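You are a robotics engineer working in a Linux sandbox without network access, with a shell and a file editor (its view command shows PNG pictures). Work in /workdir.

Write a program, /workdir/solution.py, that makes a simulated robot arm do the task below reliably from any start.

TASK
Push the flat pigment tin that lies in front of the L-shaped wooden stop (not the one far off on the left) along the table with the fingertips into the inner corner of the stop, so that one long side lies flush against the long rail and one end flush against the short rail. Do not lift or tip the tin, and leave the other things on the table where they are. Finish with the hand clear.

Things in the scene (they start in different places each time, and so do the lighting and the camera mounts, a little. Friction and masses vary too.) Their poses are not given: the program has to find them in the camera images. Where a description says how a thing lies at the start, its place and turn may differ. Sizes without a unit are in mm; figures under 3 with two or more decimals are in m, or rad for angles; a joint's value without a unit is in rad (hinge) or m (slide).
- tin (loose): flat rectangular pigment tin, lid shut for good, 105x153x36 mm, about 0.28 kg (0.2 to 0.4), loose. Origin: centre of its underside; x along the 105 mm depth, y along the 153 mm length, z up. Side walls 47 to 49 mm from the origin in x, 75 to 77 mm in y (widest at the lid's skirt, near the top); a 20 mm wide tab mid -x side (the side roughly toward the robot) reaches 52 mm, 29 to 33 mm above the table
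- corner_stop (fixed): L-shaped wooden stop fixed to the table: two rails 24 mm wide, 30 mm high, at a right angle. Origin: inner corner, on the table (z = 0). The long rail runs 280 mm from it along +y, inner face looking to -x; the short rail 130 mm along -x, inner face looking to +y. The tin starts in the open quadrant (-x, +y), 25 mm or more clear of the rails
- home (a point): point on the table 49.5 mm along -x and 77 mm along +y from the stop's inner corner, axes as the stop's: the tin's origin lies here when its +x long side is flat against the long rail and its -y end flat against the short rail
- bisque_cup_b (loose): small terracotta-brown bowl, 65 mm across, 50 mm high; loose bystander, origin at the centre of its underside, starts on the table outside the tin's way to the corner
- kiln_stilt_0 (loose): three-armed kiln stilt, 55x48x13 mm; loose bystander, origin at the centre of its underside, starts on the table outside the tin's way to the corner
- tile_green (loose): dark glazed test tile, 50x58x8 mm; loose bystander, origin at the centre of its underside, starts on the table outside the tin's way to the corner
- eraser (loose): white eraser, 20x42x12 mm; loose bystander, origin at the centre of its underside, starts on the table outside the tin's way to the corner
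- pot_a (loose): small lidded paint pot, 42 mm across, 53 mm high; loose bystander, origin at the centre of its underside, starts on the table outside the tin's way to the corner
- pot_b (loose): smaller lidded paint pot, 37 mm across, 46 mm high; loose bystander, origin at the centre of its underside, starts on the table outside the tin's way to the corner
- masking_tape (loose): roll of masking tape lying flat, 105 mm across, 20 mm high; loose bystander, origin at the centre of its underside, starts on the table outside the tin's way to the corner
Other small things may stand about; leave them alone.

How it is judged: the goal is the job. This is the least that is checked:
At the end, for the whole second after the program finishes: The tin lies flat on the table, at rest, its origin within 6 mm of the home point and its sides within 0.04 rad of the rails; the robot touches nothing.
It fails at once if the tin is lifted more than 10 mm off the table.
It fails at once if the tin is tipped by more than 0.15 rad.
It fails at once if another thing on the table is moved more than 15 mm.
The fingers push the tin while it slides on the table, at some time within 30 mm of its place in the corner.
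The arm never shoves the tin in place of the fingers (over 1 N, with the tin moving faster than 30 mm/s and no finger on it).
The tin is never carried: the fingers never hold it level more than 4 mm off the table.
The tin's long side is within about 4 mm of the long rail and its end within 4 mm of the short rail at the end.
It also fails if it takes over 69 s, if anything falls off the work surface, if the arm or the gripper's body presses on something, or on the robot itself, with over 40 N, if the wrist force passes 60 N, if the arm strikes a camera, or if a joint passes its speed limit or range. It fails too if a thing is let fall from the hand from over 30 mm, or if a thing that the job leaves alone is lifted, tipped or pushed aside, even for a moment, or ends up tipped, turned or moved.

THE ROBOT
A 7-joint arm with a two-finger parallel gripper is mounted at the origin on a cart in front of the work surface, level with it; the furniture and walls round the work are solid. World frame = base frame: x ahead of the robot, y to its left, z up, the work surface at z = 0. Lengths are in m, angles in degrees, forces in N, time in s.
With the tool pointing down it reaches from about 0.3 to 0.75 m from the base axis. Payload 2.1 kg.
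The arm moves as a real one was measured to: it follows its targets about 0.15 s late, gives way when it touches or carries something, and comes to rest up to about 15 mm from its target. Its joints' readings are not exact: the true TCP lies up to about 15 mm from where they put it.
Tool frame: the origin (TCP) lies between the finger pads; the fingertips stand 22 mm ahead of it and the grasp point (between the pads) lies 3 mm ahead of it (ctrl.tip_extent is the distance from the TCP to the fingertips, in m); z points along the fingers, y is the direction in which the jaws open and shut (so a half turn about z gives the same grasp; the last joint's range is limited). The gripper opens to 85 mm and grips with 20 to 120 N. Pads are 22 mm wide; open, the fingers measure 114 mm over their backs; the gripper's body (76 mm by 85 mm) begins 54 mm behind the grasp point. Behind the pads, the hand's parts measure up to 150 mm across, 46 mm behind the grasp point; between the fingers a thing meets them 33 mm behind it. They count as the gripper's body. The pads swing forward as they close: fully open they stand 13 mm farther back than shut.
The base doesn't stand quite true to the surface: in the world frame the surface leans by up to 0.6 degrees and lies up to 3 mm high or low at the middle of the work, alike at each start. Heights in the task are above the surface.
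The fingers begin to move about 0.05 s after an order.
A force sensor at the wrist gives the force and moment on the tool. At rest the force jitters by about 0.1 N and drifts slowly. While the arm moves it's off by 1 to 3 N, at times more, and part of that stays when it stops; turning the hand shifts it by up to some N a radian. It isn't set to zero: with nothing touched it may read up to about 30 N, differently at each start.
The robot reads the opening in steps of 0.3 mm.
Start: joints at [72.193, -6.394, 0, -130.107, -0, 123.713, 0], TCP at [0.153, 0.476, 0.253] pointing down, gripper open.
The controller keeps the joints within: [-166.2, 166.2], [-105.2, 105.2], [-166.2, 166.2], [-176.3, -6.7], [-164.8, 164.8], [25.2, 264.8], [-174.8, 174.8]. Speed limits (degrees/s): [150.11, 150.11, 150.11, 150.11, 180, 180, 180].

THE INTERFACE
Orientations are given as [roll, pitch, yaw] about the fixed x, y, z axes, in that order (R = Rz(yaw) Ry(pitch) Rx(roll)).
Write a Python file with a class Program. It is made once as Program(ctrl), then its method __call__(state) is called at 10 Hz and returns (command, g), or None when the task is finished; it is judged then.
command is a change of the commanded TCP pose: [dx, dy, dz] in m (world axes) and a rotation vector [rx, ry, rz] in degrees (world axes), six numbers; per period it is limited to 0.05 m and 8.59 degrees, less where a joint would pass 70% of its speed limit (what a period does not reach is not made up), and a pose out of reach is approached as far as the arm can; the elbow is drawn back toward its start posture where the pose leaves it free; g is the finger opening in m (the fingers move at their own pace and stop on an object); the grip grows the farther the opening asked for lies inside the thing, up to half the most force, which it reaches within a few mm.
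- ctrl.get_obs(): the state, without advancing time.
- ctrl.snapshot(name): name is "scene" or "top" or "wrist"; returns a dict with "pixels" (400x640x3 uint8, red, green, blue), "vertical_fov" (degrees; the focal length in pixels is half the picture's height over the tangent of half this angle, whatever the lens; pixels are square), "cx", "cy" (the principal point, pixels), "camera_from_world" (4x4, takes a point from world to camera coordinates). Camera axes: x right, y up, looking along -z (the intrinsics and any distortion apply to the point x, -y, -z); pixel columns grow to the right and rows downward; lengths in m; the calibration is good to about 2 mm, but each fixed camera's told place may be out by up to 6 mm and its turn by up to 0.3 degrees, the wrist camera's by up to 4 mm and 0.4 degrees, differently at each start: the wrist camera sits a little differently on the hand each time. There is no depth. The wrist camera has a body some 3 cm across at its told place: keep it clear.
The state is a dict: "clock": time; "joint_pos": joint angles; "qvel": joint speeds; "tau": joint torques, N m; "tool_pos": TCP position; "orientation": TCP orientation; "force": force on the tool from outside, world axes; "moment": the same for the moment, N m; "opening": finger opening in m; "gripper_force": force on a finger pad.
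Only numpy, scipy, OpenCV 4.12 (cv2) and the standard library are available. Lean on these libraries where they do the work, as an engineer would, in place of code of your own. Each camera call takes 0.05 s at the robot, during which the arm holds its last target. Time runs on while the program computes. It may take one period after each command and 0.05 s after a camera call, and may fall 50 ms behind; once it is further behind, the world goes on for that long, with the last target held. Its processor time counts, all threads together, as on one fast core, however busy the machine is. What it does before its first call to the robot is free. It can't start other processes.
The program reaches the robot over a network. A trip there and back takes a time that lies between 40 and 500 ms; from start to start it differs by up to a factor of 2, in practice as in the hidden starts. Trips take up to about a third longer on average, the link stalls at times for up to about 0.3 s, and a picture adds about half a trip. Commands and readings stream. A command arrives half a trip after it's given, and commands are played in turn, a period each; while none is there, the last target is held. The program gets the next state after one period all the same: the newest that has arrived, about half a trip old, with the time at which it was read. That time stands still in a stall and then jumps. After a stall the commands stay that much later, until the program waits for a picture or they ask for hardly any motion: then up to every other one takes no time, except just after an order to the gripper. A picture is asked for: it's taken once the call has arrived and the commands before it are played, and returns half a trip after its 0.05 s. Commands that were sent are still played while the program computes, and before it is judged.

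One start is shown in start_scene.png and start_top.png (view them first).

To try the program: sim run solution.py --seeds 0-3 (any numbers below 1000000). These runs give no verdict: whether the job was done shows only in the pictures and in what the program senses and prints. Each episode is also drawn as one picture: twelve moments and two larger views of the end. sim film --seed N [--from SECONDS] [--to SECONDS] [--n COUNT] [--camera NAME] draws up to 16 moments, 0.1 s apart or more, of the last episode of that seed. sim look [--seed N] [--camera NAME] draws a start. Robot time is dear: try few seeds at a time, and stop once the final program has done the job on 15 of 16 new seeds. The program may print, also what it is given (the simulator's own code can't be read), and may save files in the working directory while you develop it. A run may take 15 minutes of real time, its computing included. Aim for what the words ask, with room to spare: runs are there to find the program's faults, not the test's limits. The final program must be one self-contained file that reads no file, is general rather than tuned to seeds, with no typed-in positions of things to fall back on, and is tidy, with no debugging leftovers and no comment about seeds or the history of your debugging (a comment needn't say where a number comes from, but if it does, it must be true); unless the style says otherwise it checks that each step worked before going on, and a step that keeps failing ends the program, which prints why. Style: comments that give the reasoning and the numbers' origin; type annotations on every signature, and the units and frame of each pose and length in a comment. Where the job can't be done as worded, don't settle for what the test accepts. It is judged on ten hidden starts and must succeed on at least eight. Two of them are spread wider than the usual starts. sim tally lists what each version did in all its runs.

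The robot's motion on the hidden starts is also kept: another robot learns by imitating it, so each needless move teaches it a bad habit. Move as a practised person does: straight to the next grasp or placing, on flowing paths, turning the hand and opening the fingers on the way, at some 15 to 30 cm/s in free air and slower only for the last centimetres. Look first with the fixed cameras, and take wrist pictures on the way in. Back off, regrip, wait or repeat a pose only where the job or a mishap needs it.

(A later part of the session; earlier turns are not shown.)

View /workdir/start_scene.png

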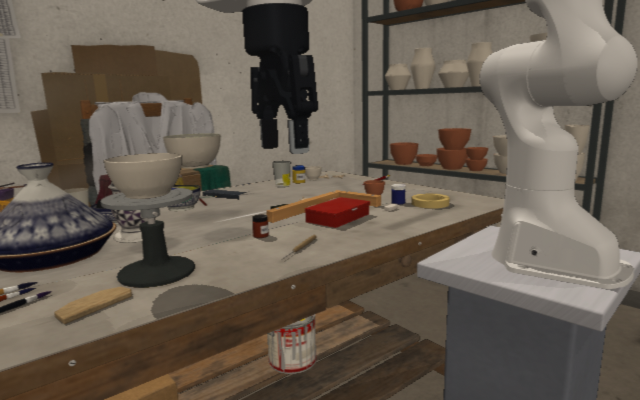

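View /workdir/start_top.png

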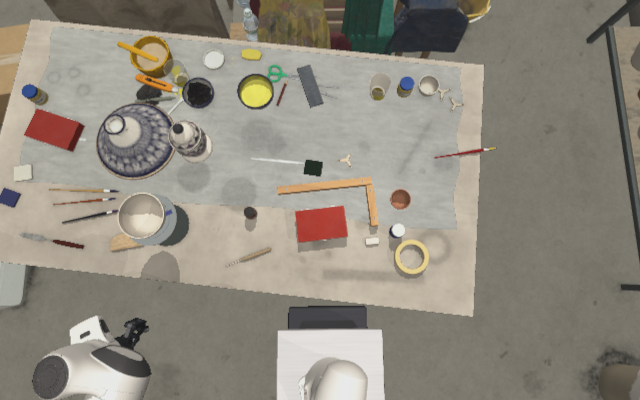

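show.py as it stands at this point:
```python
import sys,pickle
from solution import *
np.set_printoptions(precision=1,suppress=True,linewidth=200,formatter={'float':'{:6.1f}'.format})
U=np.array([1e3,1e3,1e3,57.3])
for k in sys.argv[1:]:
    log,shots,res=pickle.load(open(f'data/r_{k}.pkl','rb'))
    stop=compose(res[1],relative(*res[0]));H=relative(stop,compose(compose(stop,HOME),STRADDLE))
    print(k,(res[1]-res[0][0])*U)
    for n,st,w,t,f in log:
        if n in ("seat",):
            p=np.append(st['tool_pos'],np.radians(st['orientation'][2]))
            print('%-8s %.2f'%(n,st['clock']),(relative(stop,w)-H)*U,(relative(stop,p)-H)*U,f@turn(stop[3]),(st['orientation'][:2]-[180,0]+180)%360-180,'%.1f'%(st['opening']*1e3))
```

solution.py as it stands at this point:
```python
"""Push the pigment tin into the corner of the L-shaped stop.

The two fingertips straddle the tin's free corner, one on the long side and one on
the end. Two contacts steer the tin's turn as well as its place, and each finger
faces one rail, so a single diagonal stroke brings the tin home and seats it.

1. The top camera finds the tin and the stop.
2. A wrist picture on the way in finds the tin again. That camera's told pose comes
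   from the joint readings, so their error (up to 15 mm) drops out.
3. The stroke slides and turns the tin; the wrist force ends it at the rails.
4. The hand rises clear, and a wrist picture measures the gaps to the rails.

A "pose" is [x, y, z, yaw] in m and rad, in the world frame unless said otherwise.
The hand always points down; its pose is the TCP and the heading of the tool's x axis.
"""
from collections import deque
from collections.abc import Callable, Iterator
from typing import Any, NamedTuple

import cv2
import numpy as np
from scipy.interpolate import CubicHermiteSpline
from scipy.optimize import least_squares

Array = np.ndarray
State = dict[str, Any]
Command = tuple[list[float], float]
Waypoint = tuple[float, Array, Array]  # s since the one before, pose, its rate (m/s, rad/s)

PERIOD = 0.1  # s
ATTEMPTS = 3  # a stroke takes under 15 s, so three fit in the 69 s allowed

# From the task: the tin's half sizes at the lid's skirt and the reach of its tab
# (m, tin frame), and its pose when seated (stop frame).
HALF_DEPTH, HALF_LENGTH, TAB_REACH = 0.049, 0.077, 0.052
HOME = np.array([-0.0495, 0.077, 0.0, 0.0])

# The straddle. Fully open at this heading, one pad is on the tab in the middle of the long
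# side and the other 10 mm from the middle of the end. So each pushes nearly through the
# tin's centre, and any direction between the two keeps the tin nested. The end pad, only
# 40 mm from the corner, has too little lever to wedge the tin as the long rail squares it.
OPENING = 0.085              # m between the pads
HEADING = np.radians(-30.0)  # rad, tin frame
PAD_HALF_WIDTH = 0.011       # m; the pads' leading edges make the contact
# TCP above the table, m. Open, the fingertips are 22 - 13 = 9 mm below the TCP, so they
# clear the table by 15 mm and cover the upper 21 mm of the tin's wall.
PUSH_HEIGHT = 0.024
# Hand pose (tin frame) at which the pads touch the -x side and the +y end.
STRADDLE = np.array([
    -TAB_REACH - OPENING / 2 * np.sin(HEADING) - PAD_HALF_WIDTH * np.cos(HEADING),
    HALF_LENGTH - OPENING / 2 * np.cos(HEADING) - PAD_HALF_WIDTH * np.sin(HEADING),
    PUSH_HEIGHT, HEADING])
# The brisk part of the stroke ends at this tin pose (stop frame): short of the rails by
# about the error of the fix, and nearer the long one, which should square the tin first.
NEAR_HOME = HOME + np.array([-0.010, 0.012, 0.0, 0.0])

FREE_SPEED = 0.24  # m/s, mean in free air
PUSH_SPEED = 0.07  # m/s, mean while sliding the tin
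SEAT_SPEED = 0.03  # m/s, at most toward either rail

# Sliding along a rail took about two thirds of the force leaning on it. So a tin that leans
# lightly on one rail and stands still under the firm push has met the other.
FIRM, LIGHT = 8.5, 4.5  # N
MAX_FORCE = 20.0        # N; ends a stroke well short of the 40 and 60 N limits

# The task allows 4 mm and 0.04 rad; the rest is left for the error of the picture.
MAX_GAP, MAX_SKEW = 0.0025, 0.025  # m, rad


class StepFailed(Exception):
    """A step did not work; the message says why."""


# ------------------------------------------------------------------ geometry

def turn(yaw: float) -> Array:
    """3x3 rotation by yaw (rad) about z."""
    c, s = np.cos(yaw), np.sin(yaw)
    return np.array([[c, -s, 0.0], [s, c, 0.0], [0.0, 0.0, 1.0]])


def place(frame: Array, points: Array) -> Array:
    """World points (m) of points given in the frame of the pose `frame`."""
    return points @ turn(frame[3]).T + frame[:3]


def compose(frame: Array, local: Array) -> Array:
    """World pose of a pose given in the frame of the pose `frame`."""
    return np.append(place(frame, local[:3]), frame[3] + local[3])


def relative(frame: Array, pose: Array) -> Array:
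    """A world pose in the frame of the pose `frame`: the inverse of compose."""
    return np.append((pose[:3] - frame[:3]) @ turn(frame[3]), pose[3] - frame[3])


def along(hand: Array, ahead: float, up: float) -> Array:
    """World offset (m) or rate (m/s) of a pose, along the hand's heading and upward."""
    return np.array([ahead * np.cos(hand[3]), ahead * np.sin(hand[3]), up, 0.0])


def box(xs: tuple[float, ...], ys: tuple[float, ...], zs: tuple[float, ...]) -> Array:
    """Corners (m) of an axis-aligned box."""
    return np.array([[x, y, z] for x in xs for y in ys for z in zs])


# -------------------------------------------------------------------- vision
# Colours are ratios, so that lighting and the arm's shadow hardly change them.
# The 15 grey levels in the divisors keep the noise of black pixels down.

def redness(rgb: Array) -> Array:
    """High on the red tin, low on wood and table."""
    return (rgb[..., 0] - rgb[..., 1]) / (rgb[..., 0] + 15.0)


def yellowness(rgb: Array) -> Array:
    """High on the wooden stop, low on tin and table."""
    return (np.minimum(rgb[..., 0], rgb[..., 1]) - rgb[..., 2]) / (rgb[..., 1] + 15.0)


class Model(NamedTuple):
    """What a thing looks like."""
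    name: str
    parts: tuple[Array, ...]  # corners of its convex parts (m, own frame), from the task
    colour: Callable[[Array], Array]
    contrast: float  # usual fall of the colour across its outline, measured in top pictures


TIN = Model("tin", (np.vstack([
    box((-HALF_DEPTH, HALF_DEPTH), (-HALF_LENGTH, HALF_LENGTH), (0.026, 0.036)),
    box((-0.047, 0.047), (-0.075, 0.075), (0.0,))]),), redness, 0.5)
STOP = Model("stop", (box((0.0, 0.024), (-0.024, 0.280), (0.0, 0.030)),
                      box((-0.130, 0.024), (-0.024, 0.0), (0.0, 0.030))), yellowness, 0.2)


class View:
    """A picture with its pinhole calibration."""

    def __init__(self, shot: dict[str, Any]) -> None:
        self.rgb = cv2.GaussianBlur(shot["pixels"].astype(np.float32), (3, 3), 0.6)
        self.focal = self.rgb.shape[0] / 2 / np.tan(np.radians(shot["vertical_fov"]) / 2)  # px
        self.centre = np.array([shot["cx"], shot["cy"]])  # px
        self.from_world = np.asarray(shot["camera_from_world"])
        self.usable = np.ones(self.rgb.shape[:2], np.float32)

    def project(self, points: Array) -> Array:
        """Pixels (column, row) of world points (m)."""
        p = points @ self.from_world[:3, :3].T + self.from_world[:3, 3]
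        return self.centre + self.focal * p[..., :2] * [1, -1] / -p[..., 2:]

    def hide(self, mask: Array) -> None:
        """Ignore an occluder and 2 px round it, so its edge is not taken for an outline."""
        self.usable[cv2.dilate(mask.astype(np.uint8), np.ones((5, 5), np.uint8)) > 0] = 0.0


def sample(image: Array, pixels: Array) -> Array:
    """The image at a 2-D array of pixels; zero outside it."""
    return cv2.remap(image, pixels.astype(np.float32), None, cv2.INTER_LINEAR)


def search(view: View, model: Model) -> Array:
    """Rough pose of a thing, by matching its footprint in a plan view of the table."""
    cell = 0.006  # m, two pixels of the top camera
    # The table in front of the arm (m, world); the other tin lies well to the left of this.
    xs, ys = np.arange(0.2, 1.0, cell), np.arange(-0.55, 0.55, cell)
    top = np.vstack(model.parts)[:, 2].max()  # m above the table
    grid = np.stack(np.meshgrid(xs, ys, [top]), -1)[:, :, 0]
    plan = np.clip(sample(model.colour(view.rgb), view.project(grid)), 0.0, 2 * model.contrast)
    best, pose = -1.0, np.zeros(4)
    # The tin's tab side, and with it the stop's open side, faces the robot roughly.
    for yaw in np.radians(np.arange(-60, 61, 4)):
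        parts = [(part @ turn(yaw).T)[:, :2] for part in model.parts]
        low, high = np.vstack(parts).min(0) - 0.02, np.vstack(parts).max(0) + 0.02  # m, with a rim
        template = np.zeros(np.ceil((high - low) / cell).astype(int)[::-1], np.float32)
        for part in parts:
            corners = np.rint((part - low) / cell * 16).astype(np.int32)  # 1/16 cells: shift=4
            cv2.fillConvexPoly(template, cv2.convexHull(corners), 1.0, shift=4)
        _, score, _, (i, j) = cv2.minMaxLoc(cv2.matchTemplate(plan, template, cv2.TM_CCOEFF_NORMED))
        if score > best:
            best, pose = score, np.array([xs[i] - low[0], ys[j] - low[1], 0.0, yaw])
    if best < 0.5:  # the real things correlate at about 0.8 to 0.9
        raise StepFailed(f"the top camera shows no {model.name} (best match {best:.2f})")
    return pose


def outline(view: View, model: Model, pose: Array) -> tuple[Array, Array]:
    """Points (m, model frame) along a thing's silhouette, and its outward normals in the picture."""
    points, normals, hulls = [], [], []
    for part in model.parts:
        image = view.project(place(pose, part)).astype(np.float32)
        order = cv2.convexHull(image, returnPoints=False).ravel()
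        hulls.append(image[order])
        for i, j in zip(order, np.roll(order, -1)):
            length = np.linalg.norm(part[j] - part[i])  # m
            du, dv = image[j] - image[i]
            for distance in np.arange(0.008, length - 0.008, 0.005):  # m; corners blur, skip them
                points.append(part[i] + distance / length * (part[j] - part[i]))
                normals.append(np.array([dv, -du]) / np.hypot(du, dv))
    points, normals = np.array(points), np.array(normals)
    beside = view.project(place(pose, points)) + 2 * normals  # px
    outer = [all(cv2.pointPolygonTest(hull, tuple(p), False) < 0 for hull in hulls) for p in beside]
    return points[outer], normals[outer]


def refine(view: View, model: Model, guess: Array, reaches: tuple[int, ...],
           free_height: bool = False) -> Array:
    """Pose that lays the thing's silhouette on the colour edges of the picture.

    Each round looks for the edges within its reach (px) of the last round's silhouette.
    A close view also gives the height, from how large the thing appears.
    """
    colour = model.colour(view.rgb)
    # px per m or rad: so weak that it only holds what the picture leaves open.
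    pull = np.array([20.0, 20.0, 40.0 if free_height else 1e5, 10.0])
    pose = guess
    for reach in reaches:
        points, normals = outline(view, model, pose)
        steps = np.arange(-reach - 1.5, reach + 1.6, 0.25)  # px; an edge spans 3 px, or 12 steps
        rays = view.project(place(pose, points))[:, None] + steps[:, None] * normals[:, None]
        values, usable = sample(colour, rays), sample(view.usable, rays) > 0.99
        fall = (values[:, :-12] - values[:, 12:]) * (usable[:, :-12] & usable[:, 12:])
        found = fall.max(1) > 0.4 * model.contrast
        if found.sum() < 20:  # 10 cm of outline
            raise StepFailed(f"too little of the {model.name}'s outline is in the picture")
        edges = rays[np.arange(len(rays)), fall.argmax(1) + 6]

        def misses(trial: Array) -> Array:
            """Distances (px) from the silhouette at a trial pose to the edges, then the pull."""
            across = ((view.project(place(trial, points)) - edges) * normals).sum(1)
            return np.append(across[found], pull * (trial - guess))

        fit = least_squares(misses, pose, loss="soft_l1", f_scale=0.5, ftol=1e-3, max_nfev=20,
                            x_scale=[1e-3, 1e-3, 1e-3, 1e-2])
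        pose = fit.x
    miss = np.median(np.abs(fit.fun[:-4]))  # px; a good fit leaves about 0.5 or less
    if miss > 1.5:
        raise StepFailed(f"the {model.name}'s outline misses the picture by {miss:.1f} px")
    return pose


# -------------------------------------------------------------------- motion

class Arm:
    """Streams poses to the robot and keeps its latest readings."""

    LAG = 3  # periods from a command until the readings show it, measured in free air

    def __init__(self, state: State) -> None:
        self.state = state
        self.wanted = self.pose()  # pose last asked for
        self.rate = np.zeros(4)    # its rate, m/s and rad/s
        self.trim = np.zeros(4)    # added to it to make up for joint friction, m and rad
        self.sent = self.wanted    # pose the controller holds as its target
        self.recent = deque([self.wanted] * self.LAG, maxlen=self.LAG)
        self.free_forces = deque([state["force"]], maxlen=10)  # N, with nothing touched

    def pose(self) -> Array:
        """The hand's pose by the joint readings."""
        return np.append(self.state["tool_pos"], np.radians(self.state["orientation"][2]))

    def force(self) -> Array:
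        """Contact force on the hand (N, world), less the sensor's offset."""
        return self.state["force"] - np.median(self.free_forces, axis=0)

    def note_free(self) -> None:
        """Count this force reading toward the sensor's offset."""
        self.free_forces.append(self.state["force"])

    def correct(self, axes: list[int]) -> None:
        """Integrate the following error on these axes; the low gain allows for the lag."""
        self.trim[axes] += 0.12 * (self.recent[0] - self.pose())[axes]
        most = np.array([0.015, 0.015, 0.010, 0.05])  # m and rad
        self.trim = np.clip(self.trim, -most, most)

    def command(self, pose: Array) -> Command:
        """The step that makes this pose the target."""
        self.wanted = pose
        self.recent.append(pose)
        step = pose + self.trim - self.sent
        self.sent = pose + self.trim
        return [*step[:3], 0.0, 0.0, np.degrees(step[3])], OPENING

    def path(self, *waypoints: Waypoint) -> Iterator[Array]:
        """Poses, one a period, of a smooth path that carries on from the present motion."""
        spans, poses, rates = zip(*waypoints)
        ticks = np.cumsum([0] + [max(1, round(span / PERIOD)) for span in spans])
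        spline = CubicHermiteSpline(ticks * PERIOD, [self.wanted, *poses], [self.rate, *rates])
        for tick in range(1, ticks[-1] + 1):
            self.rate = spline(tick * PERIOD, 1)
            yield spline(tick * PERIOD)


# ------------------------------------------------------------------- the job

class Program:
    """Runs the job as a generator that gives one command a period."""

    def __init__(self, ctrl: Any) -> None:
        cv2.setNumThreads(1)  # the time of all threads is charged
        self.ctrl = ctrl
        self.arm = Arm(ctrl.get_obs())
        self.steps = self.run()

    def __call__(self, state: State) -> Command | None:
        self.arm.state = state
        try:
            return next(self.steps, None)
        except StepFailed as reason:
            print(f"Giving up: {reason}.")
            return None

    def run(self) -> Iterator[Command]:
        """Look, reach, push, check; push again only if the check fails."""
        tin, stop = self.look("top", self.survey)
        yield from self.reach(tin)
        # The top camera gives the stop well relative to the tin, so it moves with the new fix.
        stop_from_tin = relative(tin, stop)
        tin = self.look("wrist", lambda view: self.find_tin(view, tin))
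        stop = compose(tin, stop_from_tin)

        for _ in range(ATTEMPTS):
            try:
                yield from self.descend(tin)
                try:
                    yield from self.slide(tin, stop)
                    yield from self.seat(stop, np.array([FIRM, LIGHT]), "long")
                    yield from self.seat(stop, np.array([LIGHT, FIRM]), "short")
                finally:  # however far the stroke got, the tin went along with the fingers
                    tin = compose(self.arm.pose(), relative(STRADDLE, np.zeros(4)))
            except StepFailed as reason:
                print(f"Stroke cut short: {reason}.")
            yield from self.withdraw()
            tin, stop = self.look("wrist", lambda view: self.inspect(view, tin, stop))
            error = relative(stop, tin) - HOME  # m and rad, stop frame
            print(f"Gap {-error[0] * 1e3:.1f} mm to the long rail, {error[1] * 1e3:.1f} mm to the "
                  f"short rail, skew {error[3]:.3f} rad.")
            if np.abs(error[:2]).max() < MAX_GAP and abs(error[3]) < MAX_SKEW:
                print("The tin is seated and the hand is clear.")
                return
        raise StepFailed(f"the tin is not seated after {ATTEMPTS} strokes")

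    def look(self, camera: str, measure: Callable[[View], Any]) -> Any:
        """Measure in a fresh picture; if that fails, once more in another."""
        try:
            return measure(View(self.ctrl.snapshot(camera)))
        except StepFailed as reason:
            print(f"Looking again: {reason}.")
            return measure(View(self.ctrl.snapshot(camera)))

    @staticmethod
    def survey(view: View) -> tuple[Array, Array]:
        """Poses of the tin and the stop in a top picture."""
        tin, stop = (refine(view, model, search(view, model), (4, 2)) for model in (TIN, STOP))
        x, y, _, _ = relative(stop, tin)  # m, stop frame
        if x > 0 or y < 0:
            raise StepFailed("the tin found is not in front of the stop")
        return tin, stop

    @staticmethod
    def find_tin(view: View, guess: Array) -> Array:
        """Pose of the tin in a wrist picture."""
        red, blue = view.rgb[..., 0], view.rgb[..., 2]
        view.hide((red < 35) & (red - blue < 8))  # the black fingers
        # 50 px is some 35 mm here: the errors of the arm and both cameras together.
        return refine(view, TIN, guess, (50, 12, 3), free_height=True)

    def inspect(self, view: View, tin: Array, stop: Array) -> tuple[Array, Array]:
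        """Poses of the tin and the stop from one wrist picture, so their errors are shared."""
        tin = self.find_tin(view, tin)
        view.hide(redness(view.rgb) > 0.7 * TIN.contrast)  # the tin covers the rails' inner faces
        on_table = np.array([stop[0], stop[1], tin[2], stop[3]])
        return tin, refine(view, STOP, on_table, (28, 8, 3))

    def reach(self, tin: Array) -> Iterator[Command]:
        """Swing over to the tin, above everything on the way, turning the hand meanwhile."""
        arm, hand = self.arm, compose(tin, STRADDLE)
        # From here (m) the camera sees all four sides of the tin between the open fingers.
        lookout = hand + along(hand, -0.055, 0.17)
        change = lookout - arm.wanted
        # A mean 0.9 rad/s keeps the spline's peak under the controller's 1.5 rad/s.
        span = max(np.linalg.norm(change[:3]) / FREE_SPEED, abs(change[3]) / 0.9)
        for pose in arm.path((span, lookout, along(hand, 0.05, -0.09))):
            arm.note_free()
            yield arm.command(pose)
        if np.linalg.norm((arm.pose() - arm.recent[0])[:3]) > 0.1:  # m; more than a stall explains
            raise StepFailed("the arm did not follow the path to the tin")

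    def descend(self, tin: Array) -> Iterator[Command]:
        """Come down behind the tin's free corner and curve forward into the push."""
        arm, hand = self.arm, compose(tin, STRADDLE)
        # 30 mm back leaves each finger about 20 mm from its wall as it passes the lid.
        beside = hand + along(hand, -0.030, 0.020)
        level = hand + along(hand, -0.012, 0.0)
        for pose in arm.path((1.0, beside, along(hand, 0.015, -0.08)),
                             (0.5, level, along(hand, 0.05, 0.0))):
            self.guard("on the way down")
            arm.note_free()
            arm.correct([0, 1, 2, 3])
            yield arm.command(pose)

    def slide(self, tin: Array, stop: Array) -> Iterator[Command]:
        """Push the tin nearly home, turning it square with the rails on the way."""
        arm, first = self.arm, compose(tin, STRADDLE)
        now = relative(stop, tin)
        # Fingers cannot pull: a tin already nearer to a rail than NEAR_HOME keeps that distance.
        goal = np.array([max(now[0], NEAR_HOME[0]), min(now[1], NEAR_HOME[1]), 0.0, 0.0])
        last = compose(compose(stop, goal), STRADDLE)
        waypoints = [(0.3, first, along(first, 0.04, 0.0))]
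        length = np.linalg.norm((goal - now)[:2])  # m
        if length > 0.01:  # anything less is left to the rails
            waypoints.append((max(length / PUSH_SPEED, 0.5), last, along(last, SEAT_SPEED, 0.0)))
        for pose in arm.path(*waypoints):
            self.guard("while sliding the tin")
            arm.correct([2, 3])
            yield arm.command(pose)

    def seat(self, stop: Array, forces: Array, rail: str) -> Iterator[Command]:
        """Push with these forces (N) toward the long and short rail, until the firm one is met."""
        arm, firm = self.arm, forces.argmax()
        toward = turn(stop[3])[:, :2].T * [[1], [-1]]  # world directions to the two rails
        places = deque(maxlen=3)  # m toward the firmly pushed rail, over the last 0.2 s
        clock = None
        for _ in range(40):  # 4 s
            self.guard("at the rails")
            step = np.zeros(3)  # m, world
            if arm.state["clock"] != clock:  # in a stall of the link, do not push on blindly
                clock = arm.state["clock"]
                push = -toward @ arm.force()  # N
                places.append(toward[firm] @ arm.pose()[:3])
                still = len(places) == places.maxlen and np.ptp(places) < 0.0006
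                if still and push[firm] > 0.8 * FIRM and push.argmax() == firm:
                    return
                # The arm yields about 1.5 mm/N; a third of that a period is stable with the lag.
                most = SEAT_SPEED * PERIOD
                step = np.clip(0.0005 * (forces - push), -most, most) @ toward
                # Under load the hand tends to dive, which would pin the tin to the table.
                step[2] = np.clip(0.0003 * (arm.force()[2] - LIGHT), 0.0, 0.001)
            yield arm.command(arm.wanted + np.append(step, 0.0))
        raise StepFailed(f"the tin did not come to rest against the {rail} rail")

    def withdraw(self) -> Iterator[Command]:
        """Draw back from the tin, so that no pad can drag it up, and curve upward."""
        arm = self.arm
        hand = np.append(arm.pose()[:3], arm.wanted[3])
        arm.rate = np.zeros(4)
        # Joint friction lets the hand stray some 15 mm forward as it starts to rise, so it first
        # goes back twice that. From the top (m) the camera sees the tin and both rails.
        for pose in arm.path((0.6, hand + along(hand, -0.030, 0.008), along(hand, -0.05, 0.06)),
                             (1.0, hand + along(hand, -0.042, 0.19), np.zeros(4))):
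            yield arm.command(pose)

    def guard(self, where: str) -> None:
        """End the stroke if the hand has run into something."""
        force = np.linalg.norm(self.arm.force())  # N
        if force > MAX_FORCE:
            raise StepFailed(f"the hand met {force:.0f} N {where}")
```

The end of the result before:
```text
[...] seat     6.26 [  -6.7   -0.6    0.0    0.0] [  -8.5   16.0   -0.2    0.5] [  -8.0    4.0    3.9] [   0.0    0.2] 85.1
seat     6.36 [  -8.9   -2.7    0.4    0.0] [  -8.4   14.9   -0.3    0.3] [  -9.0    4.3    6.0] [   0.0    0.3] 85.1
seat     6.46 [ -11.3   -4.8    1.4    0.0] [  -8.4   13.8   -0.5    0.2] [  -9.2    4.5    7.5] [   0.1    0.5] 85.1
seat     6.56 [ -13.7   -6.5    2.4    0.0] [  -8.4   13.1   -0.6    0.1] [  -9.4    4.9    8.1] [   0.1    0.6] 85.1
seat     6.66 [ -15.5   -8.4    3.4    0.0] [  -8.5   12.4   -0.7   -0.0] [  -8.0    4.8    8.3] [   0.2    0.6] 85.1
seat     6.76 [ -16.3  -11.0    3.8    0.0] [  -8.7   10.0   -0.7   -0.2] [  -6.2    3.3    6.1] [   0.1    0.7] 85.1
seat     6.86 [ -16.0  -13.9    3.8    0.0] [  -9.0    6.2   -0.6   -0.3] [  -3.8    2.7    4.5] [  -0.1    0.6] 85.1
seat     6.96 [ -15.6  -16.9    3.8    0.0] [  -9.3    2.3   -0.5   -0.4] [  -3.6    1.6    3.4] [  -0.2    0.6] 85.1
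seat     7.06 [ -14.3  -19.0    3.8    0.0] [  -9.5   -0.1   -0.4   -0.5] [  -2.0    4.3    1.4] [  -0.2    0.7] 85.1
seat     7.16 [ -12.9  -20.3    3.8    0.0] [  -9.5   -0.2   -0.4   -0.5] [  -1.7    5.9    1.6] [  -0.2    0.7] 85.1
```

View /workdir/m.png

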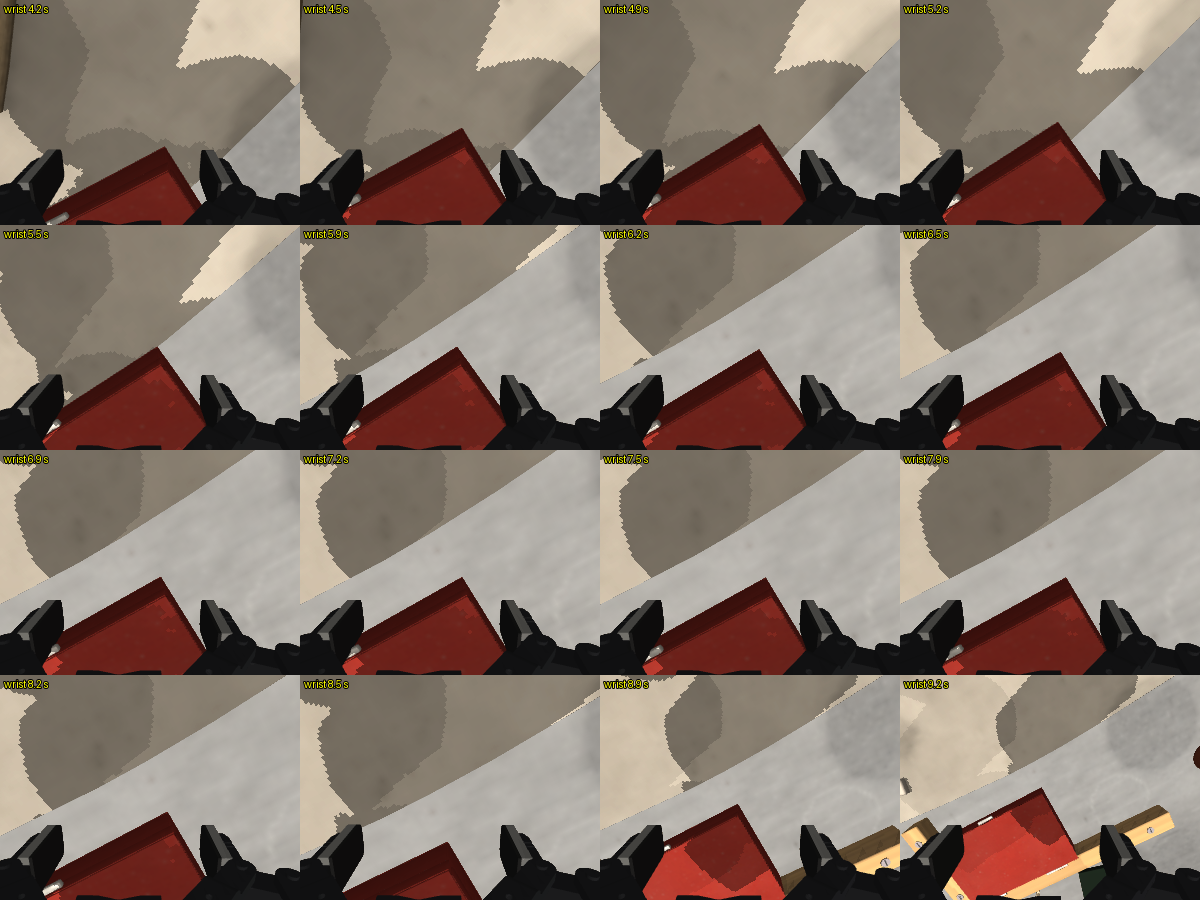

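```bash
cd /workdir; cat edh.py - > ed3.py <<'E'
rep('''    LAG = 3  # periods from a command until the readings show it, measured in free air

''','')
rep("deque([self.wanted] * self.LAG, maxlen=self.LAG)","deque([self.wanted] * 2, maxlen=10)  # the last second of the path")
between("    def correct(","        most = np.array",'''    def off_path(self) -> Array:
        """Offset (m and rad, world) from the hand to the nearest pose of its recent path.

        Measured across the path, it does not depend on how late the link and the arm are.
        """
        recent = np.array(self.recent)
        offsets = np.linspace(recent[:-1], recent[1:], 20).reshape(-1, 4) - self.pose()
        return offsets[np.linalg.norm(offsets[:, :3], axis=1).argmin()]

    def correct(self, axes: list[int]) -> None:
        """Integrate the offset from the path on these axes; the low gain allows for the lag."""
        self.trim[axes] += 0.12 * self.off_path()[axes]
''')
rep('''(arm.pose() - arm.recent[0])[:3]) > 0.1:  # m; more than a stall explains''','''arm.off_path()[:3]) > 0.045:  # m, three times the arm's stated error''')
between("# The brisk part","FREE_SPEED =",'''# The brisk part of the stroke ends at this tin pose (stop frame). The cameras leave a few
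# mm of error, so the last of the way is felt for.
NEAR_HOME = HOME + np.array([-0.010, 0.006, 0.0, 0.0])

''')
open('solution.py','w').write(s)
E
python3 ed3.py
cat solution.py - > touch.py <<'E'
_P=Program
class Program(_P):
    def run(s):
        tin,stop=s.look("top",s.survey);yield from s.reach(tin)
        tin=s.look("wrist",lambda v:s.find_tin(v,tin));a=s.arm;h=compose(tin,STRADDLE)
        for p in a.path((1.5,h+along(h,-.02,0),along(h,0,-.01))): a.note_free();yield a.command(p)
        while a.force()[2]<4: yield a.command(a.wanted-[0,0,.001,0])
        print('clearance at push height mm',(h[2]-a.pose()[2])*1e3,'vision z',tin[2]*1e3)
E
sim run touch.py --seeds 8-11 | grep -v drawn
python3 - <<'E'
import pickle,glob,numpy as np
for f in glob.glob('data/r_*'):
    l=pickle.load(open(f,'rb'))[0];d=np.diff([x[1]['clock'] for x in l]);print([(l[i][0],round(d[i],2)) for i in np.where(abs(d-.1)>.04)[0]])
E
```

```text
seed 8: ran (7.18 s)
  peaks (forces smoothed over 0.04 s; joint_speed as a share of its limit): {'wrist_N': 8.12, 'joint_speed': 0.21}
  printed:
    clearance at push height mm 14.926706409566357 vision z 3.1482671742749893
seed 9: ran (7.32 s)
  peaks (forces smoothed over 0.04 s; joint_speed as a share of its limit): {'wrist_N': 14.3, 'joint_speed': 0.28}
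  printed:
    clearance at push height mm 13.73644700488134 vision z 2.4758387603138785
seed 10: ran (7.09 s)
  peaks (forces smoothed over 0.04 s; joint_speed as a share of its limit): {'wrist_N': 11.92, 'joint_speed': 0.21}
  printed:
    clearance at push height mm 12.626389047139716 vision z 1.6798014554307565
seed 11: ran (7.36 s)
  peaks (forces smoothed over 0.04 s; joint_speed as a share of its limit): {'wrist_N': 7.67, 'joint_speed': 0.25}
  printed:
    clearance at push height mm 12.265401049383183 vision z 1.1965442200539937
4 run
[('reach', np.float64(0.22)), ('descend', np.float64(0.26))]
[('reach', np.float64(0.19)), ('descend', np.float64(0.23))]
[('reach', np.float64(0.21)), ('descend', np.float64(0.24))]
[('reach', np.float64(0.19)), ('descend', np.float64(0.21))]
[('reach', np.float64(0.21)), ('descend', np.float64(0.25))]
[('reach', np.float64(0.22)), ('descend', np.float64(0.24))]
```

```bash
cd /workdir; sed -i 's/^PUSH_HEIGHT = 0.024/PUSH_HEIGHT = 0.027/; s/clear the table by 15 mm and cover the upper 21 mm of the tin.s wall/clear the table by 18 mm and cover the upper half of the tin'"'"'s wall/' solution.py
cat solution.py - > stress.py <<'E'
_P=Program
class Program(_P):
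    n=0
    def slide(s,tin,stop):
        s.n+=1;now=relative(stop,tin);print('from',((now-HOME)*[1e3,1e3,1e3,57.3]).round())
        if s.n>1: yield from super().slide(tin,stop);return
        g=np.array([now[0]+.008,.077+.04,0,-.45]) if now[3]<0 else np.array([-.0495-.045,now[1]-.003,0,.45])
        f=compose(tin,STRADDLE)
        for p in s.arm.path((.3,f,along(f,.03,0)),(1.5,compose(compose(stop,g),STRADDLE),np.zeros(4))): yield s.arm.command(p)
        raise StepFailed('on purpose')
E
sim run stress.py --seeds 0,3,5 | grep -v drawn
cat solution.py - > lag.py <<'E'
_P=Program
class Program(_P):
    h=[]
    def __call__(s,st):
        s.h.append(st);n=len(s.h)
        return super().__call__(st if n<32 else s.h[max(31,n-4)])
E
sim run lag.py --seeds 1,2 | grep -v drawn
```

```text
seed 0: ran (14.78 s)
  peaks (forces smoothed over 0.04 s; joint_speed as a share of its limit): {'wrist_N': 11.76, 'joint_speed': 0.22}
  printed:
    from [-63. 108.  -0.   8.]
    Stroke cut short: on purpose.
    Gap 30.6 mm to the long rail, 108.3 mm to the short rail, skew 0.300 rad.
    from [-31. 108.   0.  17.]
    Gap -1.5 mm to the long rail, 1.2 mm to the short rail, skew 0.000 rad.
    The tin is seated and the hand is clear.
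seed 3: ran (19.13 s)
  peaks (forces smoothed over 0.04 s; joint_speed as a share of its limit): {'wrist_N': 13.26, 'joint_speed': 0.25}
  printed:
    from [-92.  80.  -0. -12.]
    Stroke cut short: on purpose.
    Gap 72.7 mm to the long rail, 39.6 mm to the short rail, skew -0.424 rad.
    from [-73.  40.   0. -24.]
    Gap 2.8 mm to the long rail, 2.7 mm to the short rail, skew -0.045 rad.
    from [-3.  3. -0. -3.]
    Gap 1.8 mm to the long rail, 2.7 mm to the short rail, skew -0.039 rad.
    Giving up: the tin is not seated after 3 strokes.
seed 5: ran (14.92 s)
  peaks (forces smoothed over 0.04 s; joint_speed as a share of its limit): {'wrist_N': 13.11, 'joint_speed': 0.28}
  printed:
    from [-94.  75.  -0. -15.]
    Stroke cut short: on purpose.
    Gap 79.6 mm to the long rail, 44.8 mm to the short rail, skew -0.368 rad.
    from [-80.  45.   0. -21.]
    Gap -0.9 mm to the long rail, 0.6 mm to the short rail, skew 0.004 rad.
    The tin is seated and the hand is clear.
3 run
seed 1: ran (10.48 s)
  peaks (forces smoothed over 0.04 s; joint_speed as a share of its limit): {'wrist_N': 19.69, 'joint_speed': 0.25}
  printed:
    Gap -0.8 mm to the long rail, 1.1 mm to the short rail, skew 0.006 rad.
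    The tin is seated and the hand is clear.
seed 2: ran (21.59 s)
  peaks (forces smoothed over 0.04 s; joint_speed as a share of its limit): {'wrist_N': 17.44, 'joint_speed': 0.25}
  printed:
    Gap 1.0 mm to the long rail, 2.2 mm to the short rail, skew 0.031 rad.
    Gap 0.8 mm to the long rail, 1.9 mm to the short rail, skew 0.027 rad.
    Gap 0.4 mm to the long rail, 1.8 mm to the short rail, skew 0.019 rad.
    The tin is seated and the hand is clear.
2 run
```

```bash
cd /workdir; sed -i 's/^_P=Program/_Q=Program/; s/^class Program(_P)/class Program(_Q)/' stress.py lag.py; cat stress.py devtail.py > d1.py; cat lag.py devtail.py > d2.py; sim run d1.py --seeds 3 | tee o.txt;  sim run d2.py --seeds 2 | tee -a o.txt; python3 show.py $(awk '/ log /{print $2}' o.txt)
python3 - <<'E'
import pickle,cv2,numpy as np
o=[]
for k in (548051,549658):
    l,s,r=pickle.load(open(f'data/r_{k}.pkl','rb'))
    o.append(np.vstack([cv2.resize(x['pixels'][150:,50:450,::-1],None,fx=2,fy=2) for x in s[-3:]]))
cv2.imwrite('m.png',np.hstack(o))
E
```

View /workdir/m.png

```text
seed 3: ran (19.13 s)
  peaks (forces smoothed over 0.04 s; joint_speed as a share of its limit): {'wrist_N': 13.26, 'joint_speed': 0.25}
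  printed:
    from [-92.  80.  -0. -12.]
    Stroke cut short: on purpose.
    Gap 72.7 mm to the long rail, 39.6 mm to the short rail, skew -0.424 rad.
    from [-73.  40.   0. -24.]
    Gap 2.8 mm to the long rail, 2.7 mm to the short rail, skew -0.045 rad.
    from [-3.  3. -0. -3.]
    Gap 1.8 mm to the long rail, 2.7 mm to the short rail, skew -0.039 rad.
    Giving up: the tin is not seated after 3 strokes.
    log 548051
seed 3 drawn, picture: /workdir/pics/film_31_3.png
1 run
seed 2: ran (21.59 s)
  peaks (forces smoothed over 0.04 s; joint_speed as a share of its limit): {'wrist_N': 17.44, 'joint_speed': 0.25}
  printed:
    Gap 1.0 mm to the long rail, 2.2 mm to the short rail, skew 0.031 rad.
    Gap 0.8 mm to the long rail, 1.9 mm to the short rail, skew 0.027 rad.
    Gap 0.4 mm to the long rail, 1.8 mm to the short rail, skew 0.019 rad.
    The tin is seated and the hand is clear.
    log 549658
seed 2 drawn, picture: /workdir/pics/film_32_2.png
1 run
548051 [   8.9   -4.7    5.1    0.8]
seat     10.31 [  -8.3    0.6    1.0    1.1] [ -15.6   12.7    2.2   -3.3] [  -2.8    2.3    2.7] [   0.8   -0.9] 85.1
seat     10.40 [  -6.8    0.4    1.4    1.1] [ -13.4    9.7    2.0   -1.1] [  -5.7    3.9    5.9] [   0.6   -0.7] 85.1
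seat     10.50 [  -5.7   -0.3    1.5    1.1] [ -12.8    7.7    2.2    0.3] [  -6.4    3.1    4.6] [   0.4   -0.3] 85.1
seat     10.61 [  -5.1   -1.4    1.6    1.1] [ -12.1    6.5    2.1    1.0] [  -7.3    2.2    4.9] [   0.3   -0.1] 85.1
seat     10.71 [  -4.5   -2.5    1.6    1.1] [ -11.9    6.1    2.1    1.2] [  -7.5    2.0    4.7] [   0.2    0.1] 85.1
seat     10.80 [  -6.3   -5.4    1.8    1.1] [ -11.7    5.7    2.1    1.4] [  -8.3    2.6    5.2] [   0.1    0.2] 85.1
seat     10.90 [  -8.3   -8.1    2.0    1.1] [ -11.6    5.4    2.2    1.5] [  -8.5    3.0    5.0] [   0.0    0.3] 85.1
seat     11.01 [  -9.9  -10.0    2.1    1.1] [ -11.6    5.0    2.2    1.6] [  -8.0    4.7    5.0] [   0.0    0.4] 85.1
seat     11.11 [ -11.3  -11.0    2.2    1.1] [ -11.6    4.4    2.2    1.8] [  -7.4    6.5    4.8] [   0.0    0.4] 85.1
seat     11.20 [ -12.2  -11.1    2.2    1.1] [ -11.6    3.9    2.2    2.1] [  -6.4    8.2    4.5] [   0.0    0.4] 85.1
seat     11.31 [ -12.6  -10.9    2.2    1.1] [ -11.6    3.5    2.2    2.3] [  -5.5    8.8    3.7] [   0.0    0.4] 85.1
seat     11.41 [ -12.7  -10.5    2.2    1.1] [ -11.6    3.3    2.2    2.4] [  -4.9    9.1    3.7] [   0.0    0.4] 85.1
seat     15.06 [  -2.8   -1.6    0.3   -2.4] [ -12.5    6.9   -0.2   -2.9] [  -2.4    2.3    0.4] [  -0.4    0.1] 85.1
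seat     15.16 [   0.0   -1.9    0.3   -2.4] [  -9.7    6.5   -0.5   -2.9] [  -2.8    3.9    1.3] [  -0.3   -0.1] 85.1
seat     15.26 [   2.0   -1.8    0.3   -2.4] [  -7.2    6.3   -0.9   -2.9] [  -4.6    4.7    0.9] [  -0.2   -0.2] 85.1
seat     15.35 [   2.5   -1.3    0.3   -2.4] [  -6.5    5.9   -1.0   -3.0] [  -7.5    5.5    3.1] [  -0.3   -0.1] 85.1
seat     15.45 [   2.7   -1.4    0.3   -2.4] [  -6.3    5.9   -0.9   -3.0] [  -8.1    4.4    2.4] [  -0.4    0.1] 85.1
seat     15.56 [   0.6   -3.5    0.3   -2.4] [  -6.0    5.7   -0.8   -3.0] [  -8.8    4.3    2.4] [  -0.5    0.3] 85.1
seat     15.65 [  -1.7   -5.4    0.3   -2.4] [  -6.0    5.6   -0.9   -3.0] [  -9.1    4.5    3.4] [  -0.6    0.4] 85.1
seat     15.76 [  -4.0   -7.0    0.3   -2.4] [  -6.1    5.5   -0.9   -3.0] [  -9.0    5.4    3.4] [  -0.6    0.4] 85.1
seat     15.85 [  -6.2   -7.9    0.3   -2.4] [  -6.1    5.4   -0.9   -3.0] [  -9.0    6.8    3.8] [  -0.6    0.4] 85.1
seat     15.95 [  -8.3   -8.2    0.3   -2.4] [  -6.1    5.2   -0.9   -3.1] [  -8.7    7.9    4.2] [  -0.6    0.5] 85.1
549658 [   6.9  -17.1    3.8    0.5]
seat     6.12 [  -7.0    4.6    0.0    0.0] [ -16.8   16.2    0.4   -1.0] [  -0.7    1.7   -1.0] [  -0.2    0.0] 85.1
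seat     6.21 [  -4.0    2.6    0.0    0.0] [ -14.2   13.2    0.4   -0.5] [  -0.5    0.5   -0.1] [  -0.1   -0.0] 85.1
seat     6.31 [  -1.0    0.9    0.0    0.0] [ -11.3   11.4    0.5   -0.3] [  -1.2    1.1   -0.7] [   0.0   -0.1] 85.1
seat     6.41 [   2.0   -0.8    0.0    0.0] [  -9.6   11.2    0.6   -0.2] [  -1.3    1.1   -0.4] [   0.2   -0.1] 85.1
seat     6.52 [   5.0   -2.5    0.0    0.0] [  -9.4   11.0    0.7   -0.3] [  -1.4    1.1   -0.3] [   0.2    0.0] 85.1
seat     6.62 [   7.9   -3.9    0.0    0.0] [  -9.1   10.7    0.7   -0.4] [  -2.7    1.7    0.7] [   0.1    0.2] 85.1
seat     6.71 [   9.1   -5.4    0.0    0.0] [  -8.9   10.5    0.6   -0.4] [  -6.1    1.6    2.6] [  -0.1    0.5] 85.1
seat     6.81 [   9.7   -6.3    0.0    0.0] [  -8.7   10.3    0.6   -0.5] [  -7.3    2.6    1.8] [  -0.2    0.8] 85.1
seat     6.92 [   7.4   -8.8    0.0    0.0] [  -8.5   10.1    0.5   -0.6] [  -9.1    3.6    2.4] [  -0.4    1.2] 85.1
seat     7.01 [   4.5  -10.6    0.0    0.0] [  -8.4    9.6    0.4   -0.7] [ -10.2    4.9    2.4] [  -0.5    1.4] 85.1
seat     7.11 [   1.5  -11.8    0.0    0.0] [  -8.4    8.8    0.4   -0.8] [ -11.7    5.9    3.4] [  -0.5    1.5] 85.1
seat     7.22 [  -1.5  -12.8    0.0    0.0] [  -8.3    7.4    0.2   -0.9] [ -13.3    6.6    3.9] [  -0.6    1.5] 85.1
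seat     7.31 [  -4.5  -13.6    0.0    0.0] [  -8.3    6.5    0.2   -1.0] [ -13.7    6.8    3.9] [  -0.6    1.6] 85.1
seat     7.42 [  -7.5  -14.4    0.0    0.0] [  -8.5    6.2   -0.1   -1.0] [ -13.8    7.0    4.6] [  -0.6    1.6] 85.1
seat     7.51 [ -10.5  -15.0    0.3    0.0] [  -8.7    5.8   -0.1   -1.0] [ -14.1    7.3    5.3] [  -0.6    1.7] 85.1
seat     7.61 [ -13.5  -15.6    0.8    0.0] [  -9.1    5.7   -0.1   -1.0] [ -13.9    7.3    6.4] [  -0.6    1.7] 85.1
seat     7.71 [ -16.5  -16.1    1.8    0.0] [  -9.3    5.5   -0.2   -0.9] [ -12.5    7.5    7.8] [  -0.6    1.7] 85.1
seat     7.82 [ -19.2  -16.1    2.4    0.0] [  -9.5    5.4   -0.3   -0.8] [  -9.9    8.5    6.7] [  -0.4    1.5] 85.1
seat     11.44 [  -4.3   -2.2    1.0    2.0] [ -18.5    5.2    2.3    1.0] [  -1.5    2.2    1.6] [   0.3    0.1] 85.1
seat     11.54 [  -1.3   -3.5    1.0    2.0] [ -15.4    4.8    1.9    1.4] [  -1.9    1.8    0.5] [   0.4    0.0] 85.1
seat     11.63 [   1.3   -4.6    1.0    2.0] [ -13.0    4.5    1.7    1.8] [  -3.3    2.4    0.1] [   0.5   -0.1] 85.1
seat     11.73 [   3.7   -4.8    1.0    2.0] [ -11.6    4.2    1.6    2.0] [  -3.9    3.9    0.6] [   0.4    0.0] 85.1
seat     11.83 [   5.5   -4.7    1.0    2.0] [ -11.4    4.1    1.7    2.0] [  -4.8    4.7    0.4] [   0.2    0.3] 85.1
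seat     11.93 [   6.8   -4.0    1.0    2.0] [ -11.1    4.0    1.7    1.9] [  -6.0    5.9   -0.0] [   0.1    0.5] 85.1
seat     12.04 [   7.2   -3.1    1.0    2.0] [ -10.8    3.9    1.7    1.9] [  -7.7    6.3    1.7] [  -0.1    0.8] 85.1
seat     12.13 [   6.7   -2.0    1.0    2.0] [ -10.7    3.9    1.7    1.9] [  -9.5    6.8    1.4] [  -0.2    1.0] 85.1
seat     12.23 [   3.7   -2.5    1.0    2.0] [ -10.6    3.9    1.6    1.8] [ -11.2    7.4    2.2] [  -0.3    1.1] 85.1
seat     12.33 [   0.7   -3.1    1.0    2.0] [ -10.5    4.0    1.5    1.8] [ -12.5    7.3    1.9] [  -0.4    1.2] 85.1
seat     12.44 [  -2.3   -3.9    1.0    2.0] [ -10.6    4.0    1.5    1.8] [ -12.7    6.9    1.1] [  -0.4    1.3] 85.1
seat     12.53 [  -5.3   -5.0    1.0    2.0] [ -10.6    4.0    1.5    1.8] [ -13.6    6.3    2.8] [  -0.4    1.3] 85.1
seat     12.64 [  -8.3   -6.4    1.0    2.0] [ -10.7    4.0    1.4    1.8] [ -13.7    5.7    2.6] [  -0.4    1.3] 85.1
seat     12.73 [ -11.3   -7.9    1.0    2.0] [ -10.9    3.9    1.3    1.8] [ -13.2    5.4    2.5] [  -0.4    1.3] 85.1
seat     12.84 [ -14.3   -9.4    1.0    2.0] [ -11.0    3.9    1.2    1.8] [ -13.0    5.4    2.5] [  -0.4    1.3] 85.1
seat     12.93 [ -17.3  -10.9    1.0    2.0] [ -11.2    3.8    1.2    1.8] [ -11.9    5.5    3.6] [  -0.5    1.3] 85.1
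seat     13.04 [ -20.0  -12.1    1.0    2.0] [ -11.4    3.7    1.1    1.8] [ -10.1    6.1    3.6] [  -0.4    1.2] 85.1
seat     13.14 [ -22.0  -12.8    1.1    2.0] [ -11.5    3.6    1.0    1.8] [  -8.5    7.1    5.1] [  -0.2    1.0] 85.1
seat     16.76 [  -4.0   -3.5    0.4    1.9] [ -16.5    5.5    2.7    0.6] [  -0.2   -0.1   -1.0] [   0.4    0.1] 85.1
seat     16.85 [  -0.9   -5.5    0.4    1.9] [ -13.6    5.4    2.3    0.5] [  -0.6    0.5    0.5] [   0.5    0.0] 85.1
seat     16.95 [   2.1   -6.5    0.4    1.9] [ -11.1    5.1    2.1    0.5] [  -2.0    2.4   -0.3] [   0.6   -0.1] 85.1
seat     17.05 [   4.7   -7.7    0.4    1.9] [ -10.6    4.9    2.2    0.6] [  -3.2    2.1    0.0] [   0.4    0.1] 85.1
seat     17.15 [   7.2   -8.2    0.4    1.9] [ -10.3    4.7    2.2    0.7] [  -3.5    3.3   -0.2] [   0.3    0.3] 85.1
seat     17.25 [   9.0   -8.0    0.4    1.9] [ -10.0    4.6    2.2    0.6] [  -5.0    4.9    0.2] [   0.1    0.5] 85.1
seat     17.35 [   9.6   -7.1    0.4    1.9] [  -9.8    4.5    2.2    0.6] [  -7.5    6.3   -0.3] [  -0.1    0.8] 85.1
seat     17.46 [   8.8   -5.4    0.4    1.9] [  -9.5    4.4    2.1    0.5] [ -10.1    7.7    0.6] [  -0.2    1.1] 85.1
seat     17.55 [   5.8   -5.5    0.4    1.9] [  -9.4    4.4    2.0    0.5] [ -11.6    8.4    1.0] [  -0.4    1.2] 85.1
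seat     17.65 [   2.8   -5.2    0.4    1.9] [  -9.4    4.5    2.0    0.5] [ -12.8    9.1    1.0] [  -0.5    1.4] 85.1
seat     17.75 [  -0.2   -5.1    0.4    1.9] [  -9.4    4.5    1.9    0.5] [ -13.9    8.6    0.9] [  -0.5    1.4] 85.1
seat     17.85 [  -3.2   -5.2    0.4    1.9] [  -9.4    4.6    1.9    0.5] [ -15.2    8.2    2.5] [  -0.5    1.4] 85.1
seat     17.96 [  -6.2   -5.9    0.4    1.9] [  -9.5    4.6    1.8    0.5] [ -14.1    7.1    1.5] [  -0.5    1.4] 85.1
seat     18.05 [  -9.2   -6.7    0.4    1.9] [  -9.7    4.6    1.7    0.5] [ -14.4    6.7    2.4] [  -0.5    1.4] 85.1
seat     18.16 [ -12.2   -7.9    0.4    1.9] [  -9.8    4.6    1.6    0.5] [ -13.8    6.2    2.5] [  -0.5    1.4] 85.1
seat     18.26 [ -15.2   -9.2    0.4    1.9] [ -10.0    4.5    1.5    0.5] [ -12.7    5.8    3.0] [  -0.5    1.4] 85.1
seat     18.35 [ -18.2  -10.4    0.4    1.9] [ -10.2    4.5    1.5    0.5] [ -10.6    6.1    3.4] [  -0.5    1.4] 85.1
seat     18.45 [ -20.5  -11.4    0.4    1.9] [ -10.3    4.4    1.5    0.5] [  -9.1    6.3    4.6] [  -0.3    1.3] 85.1
```

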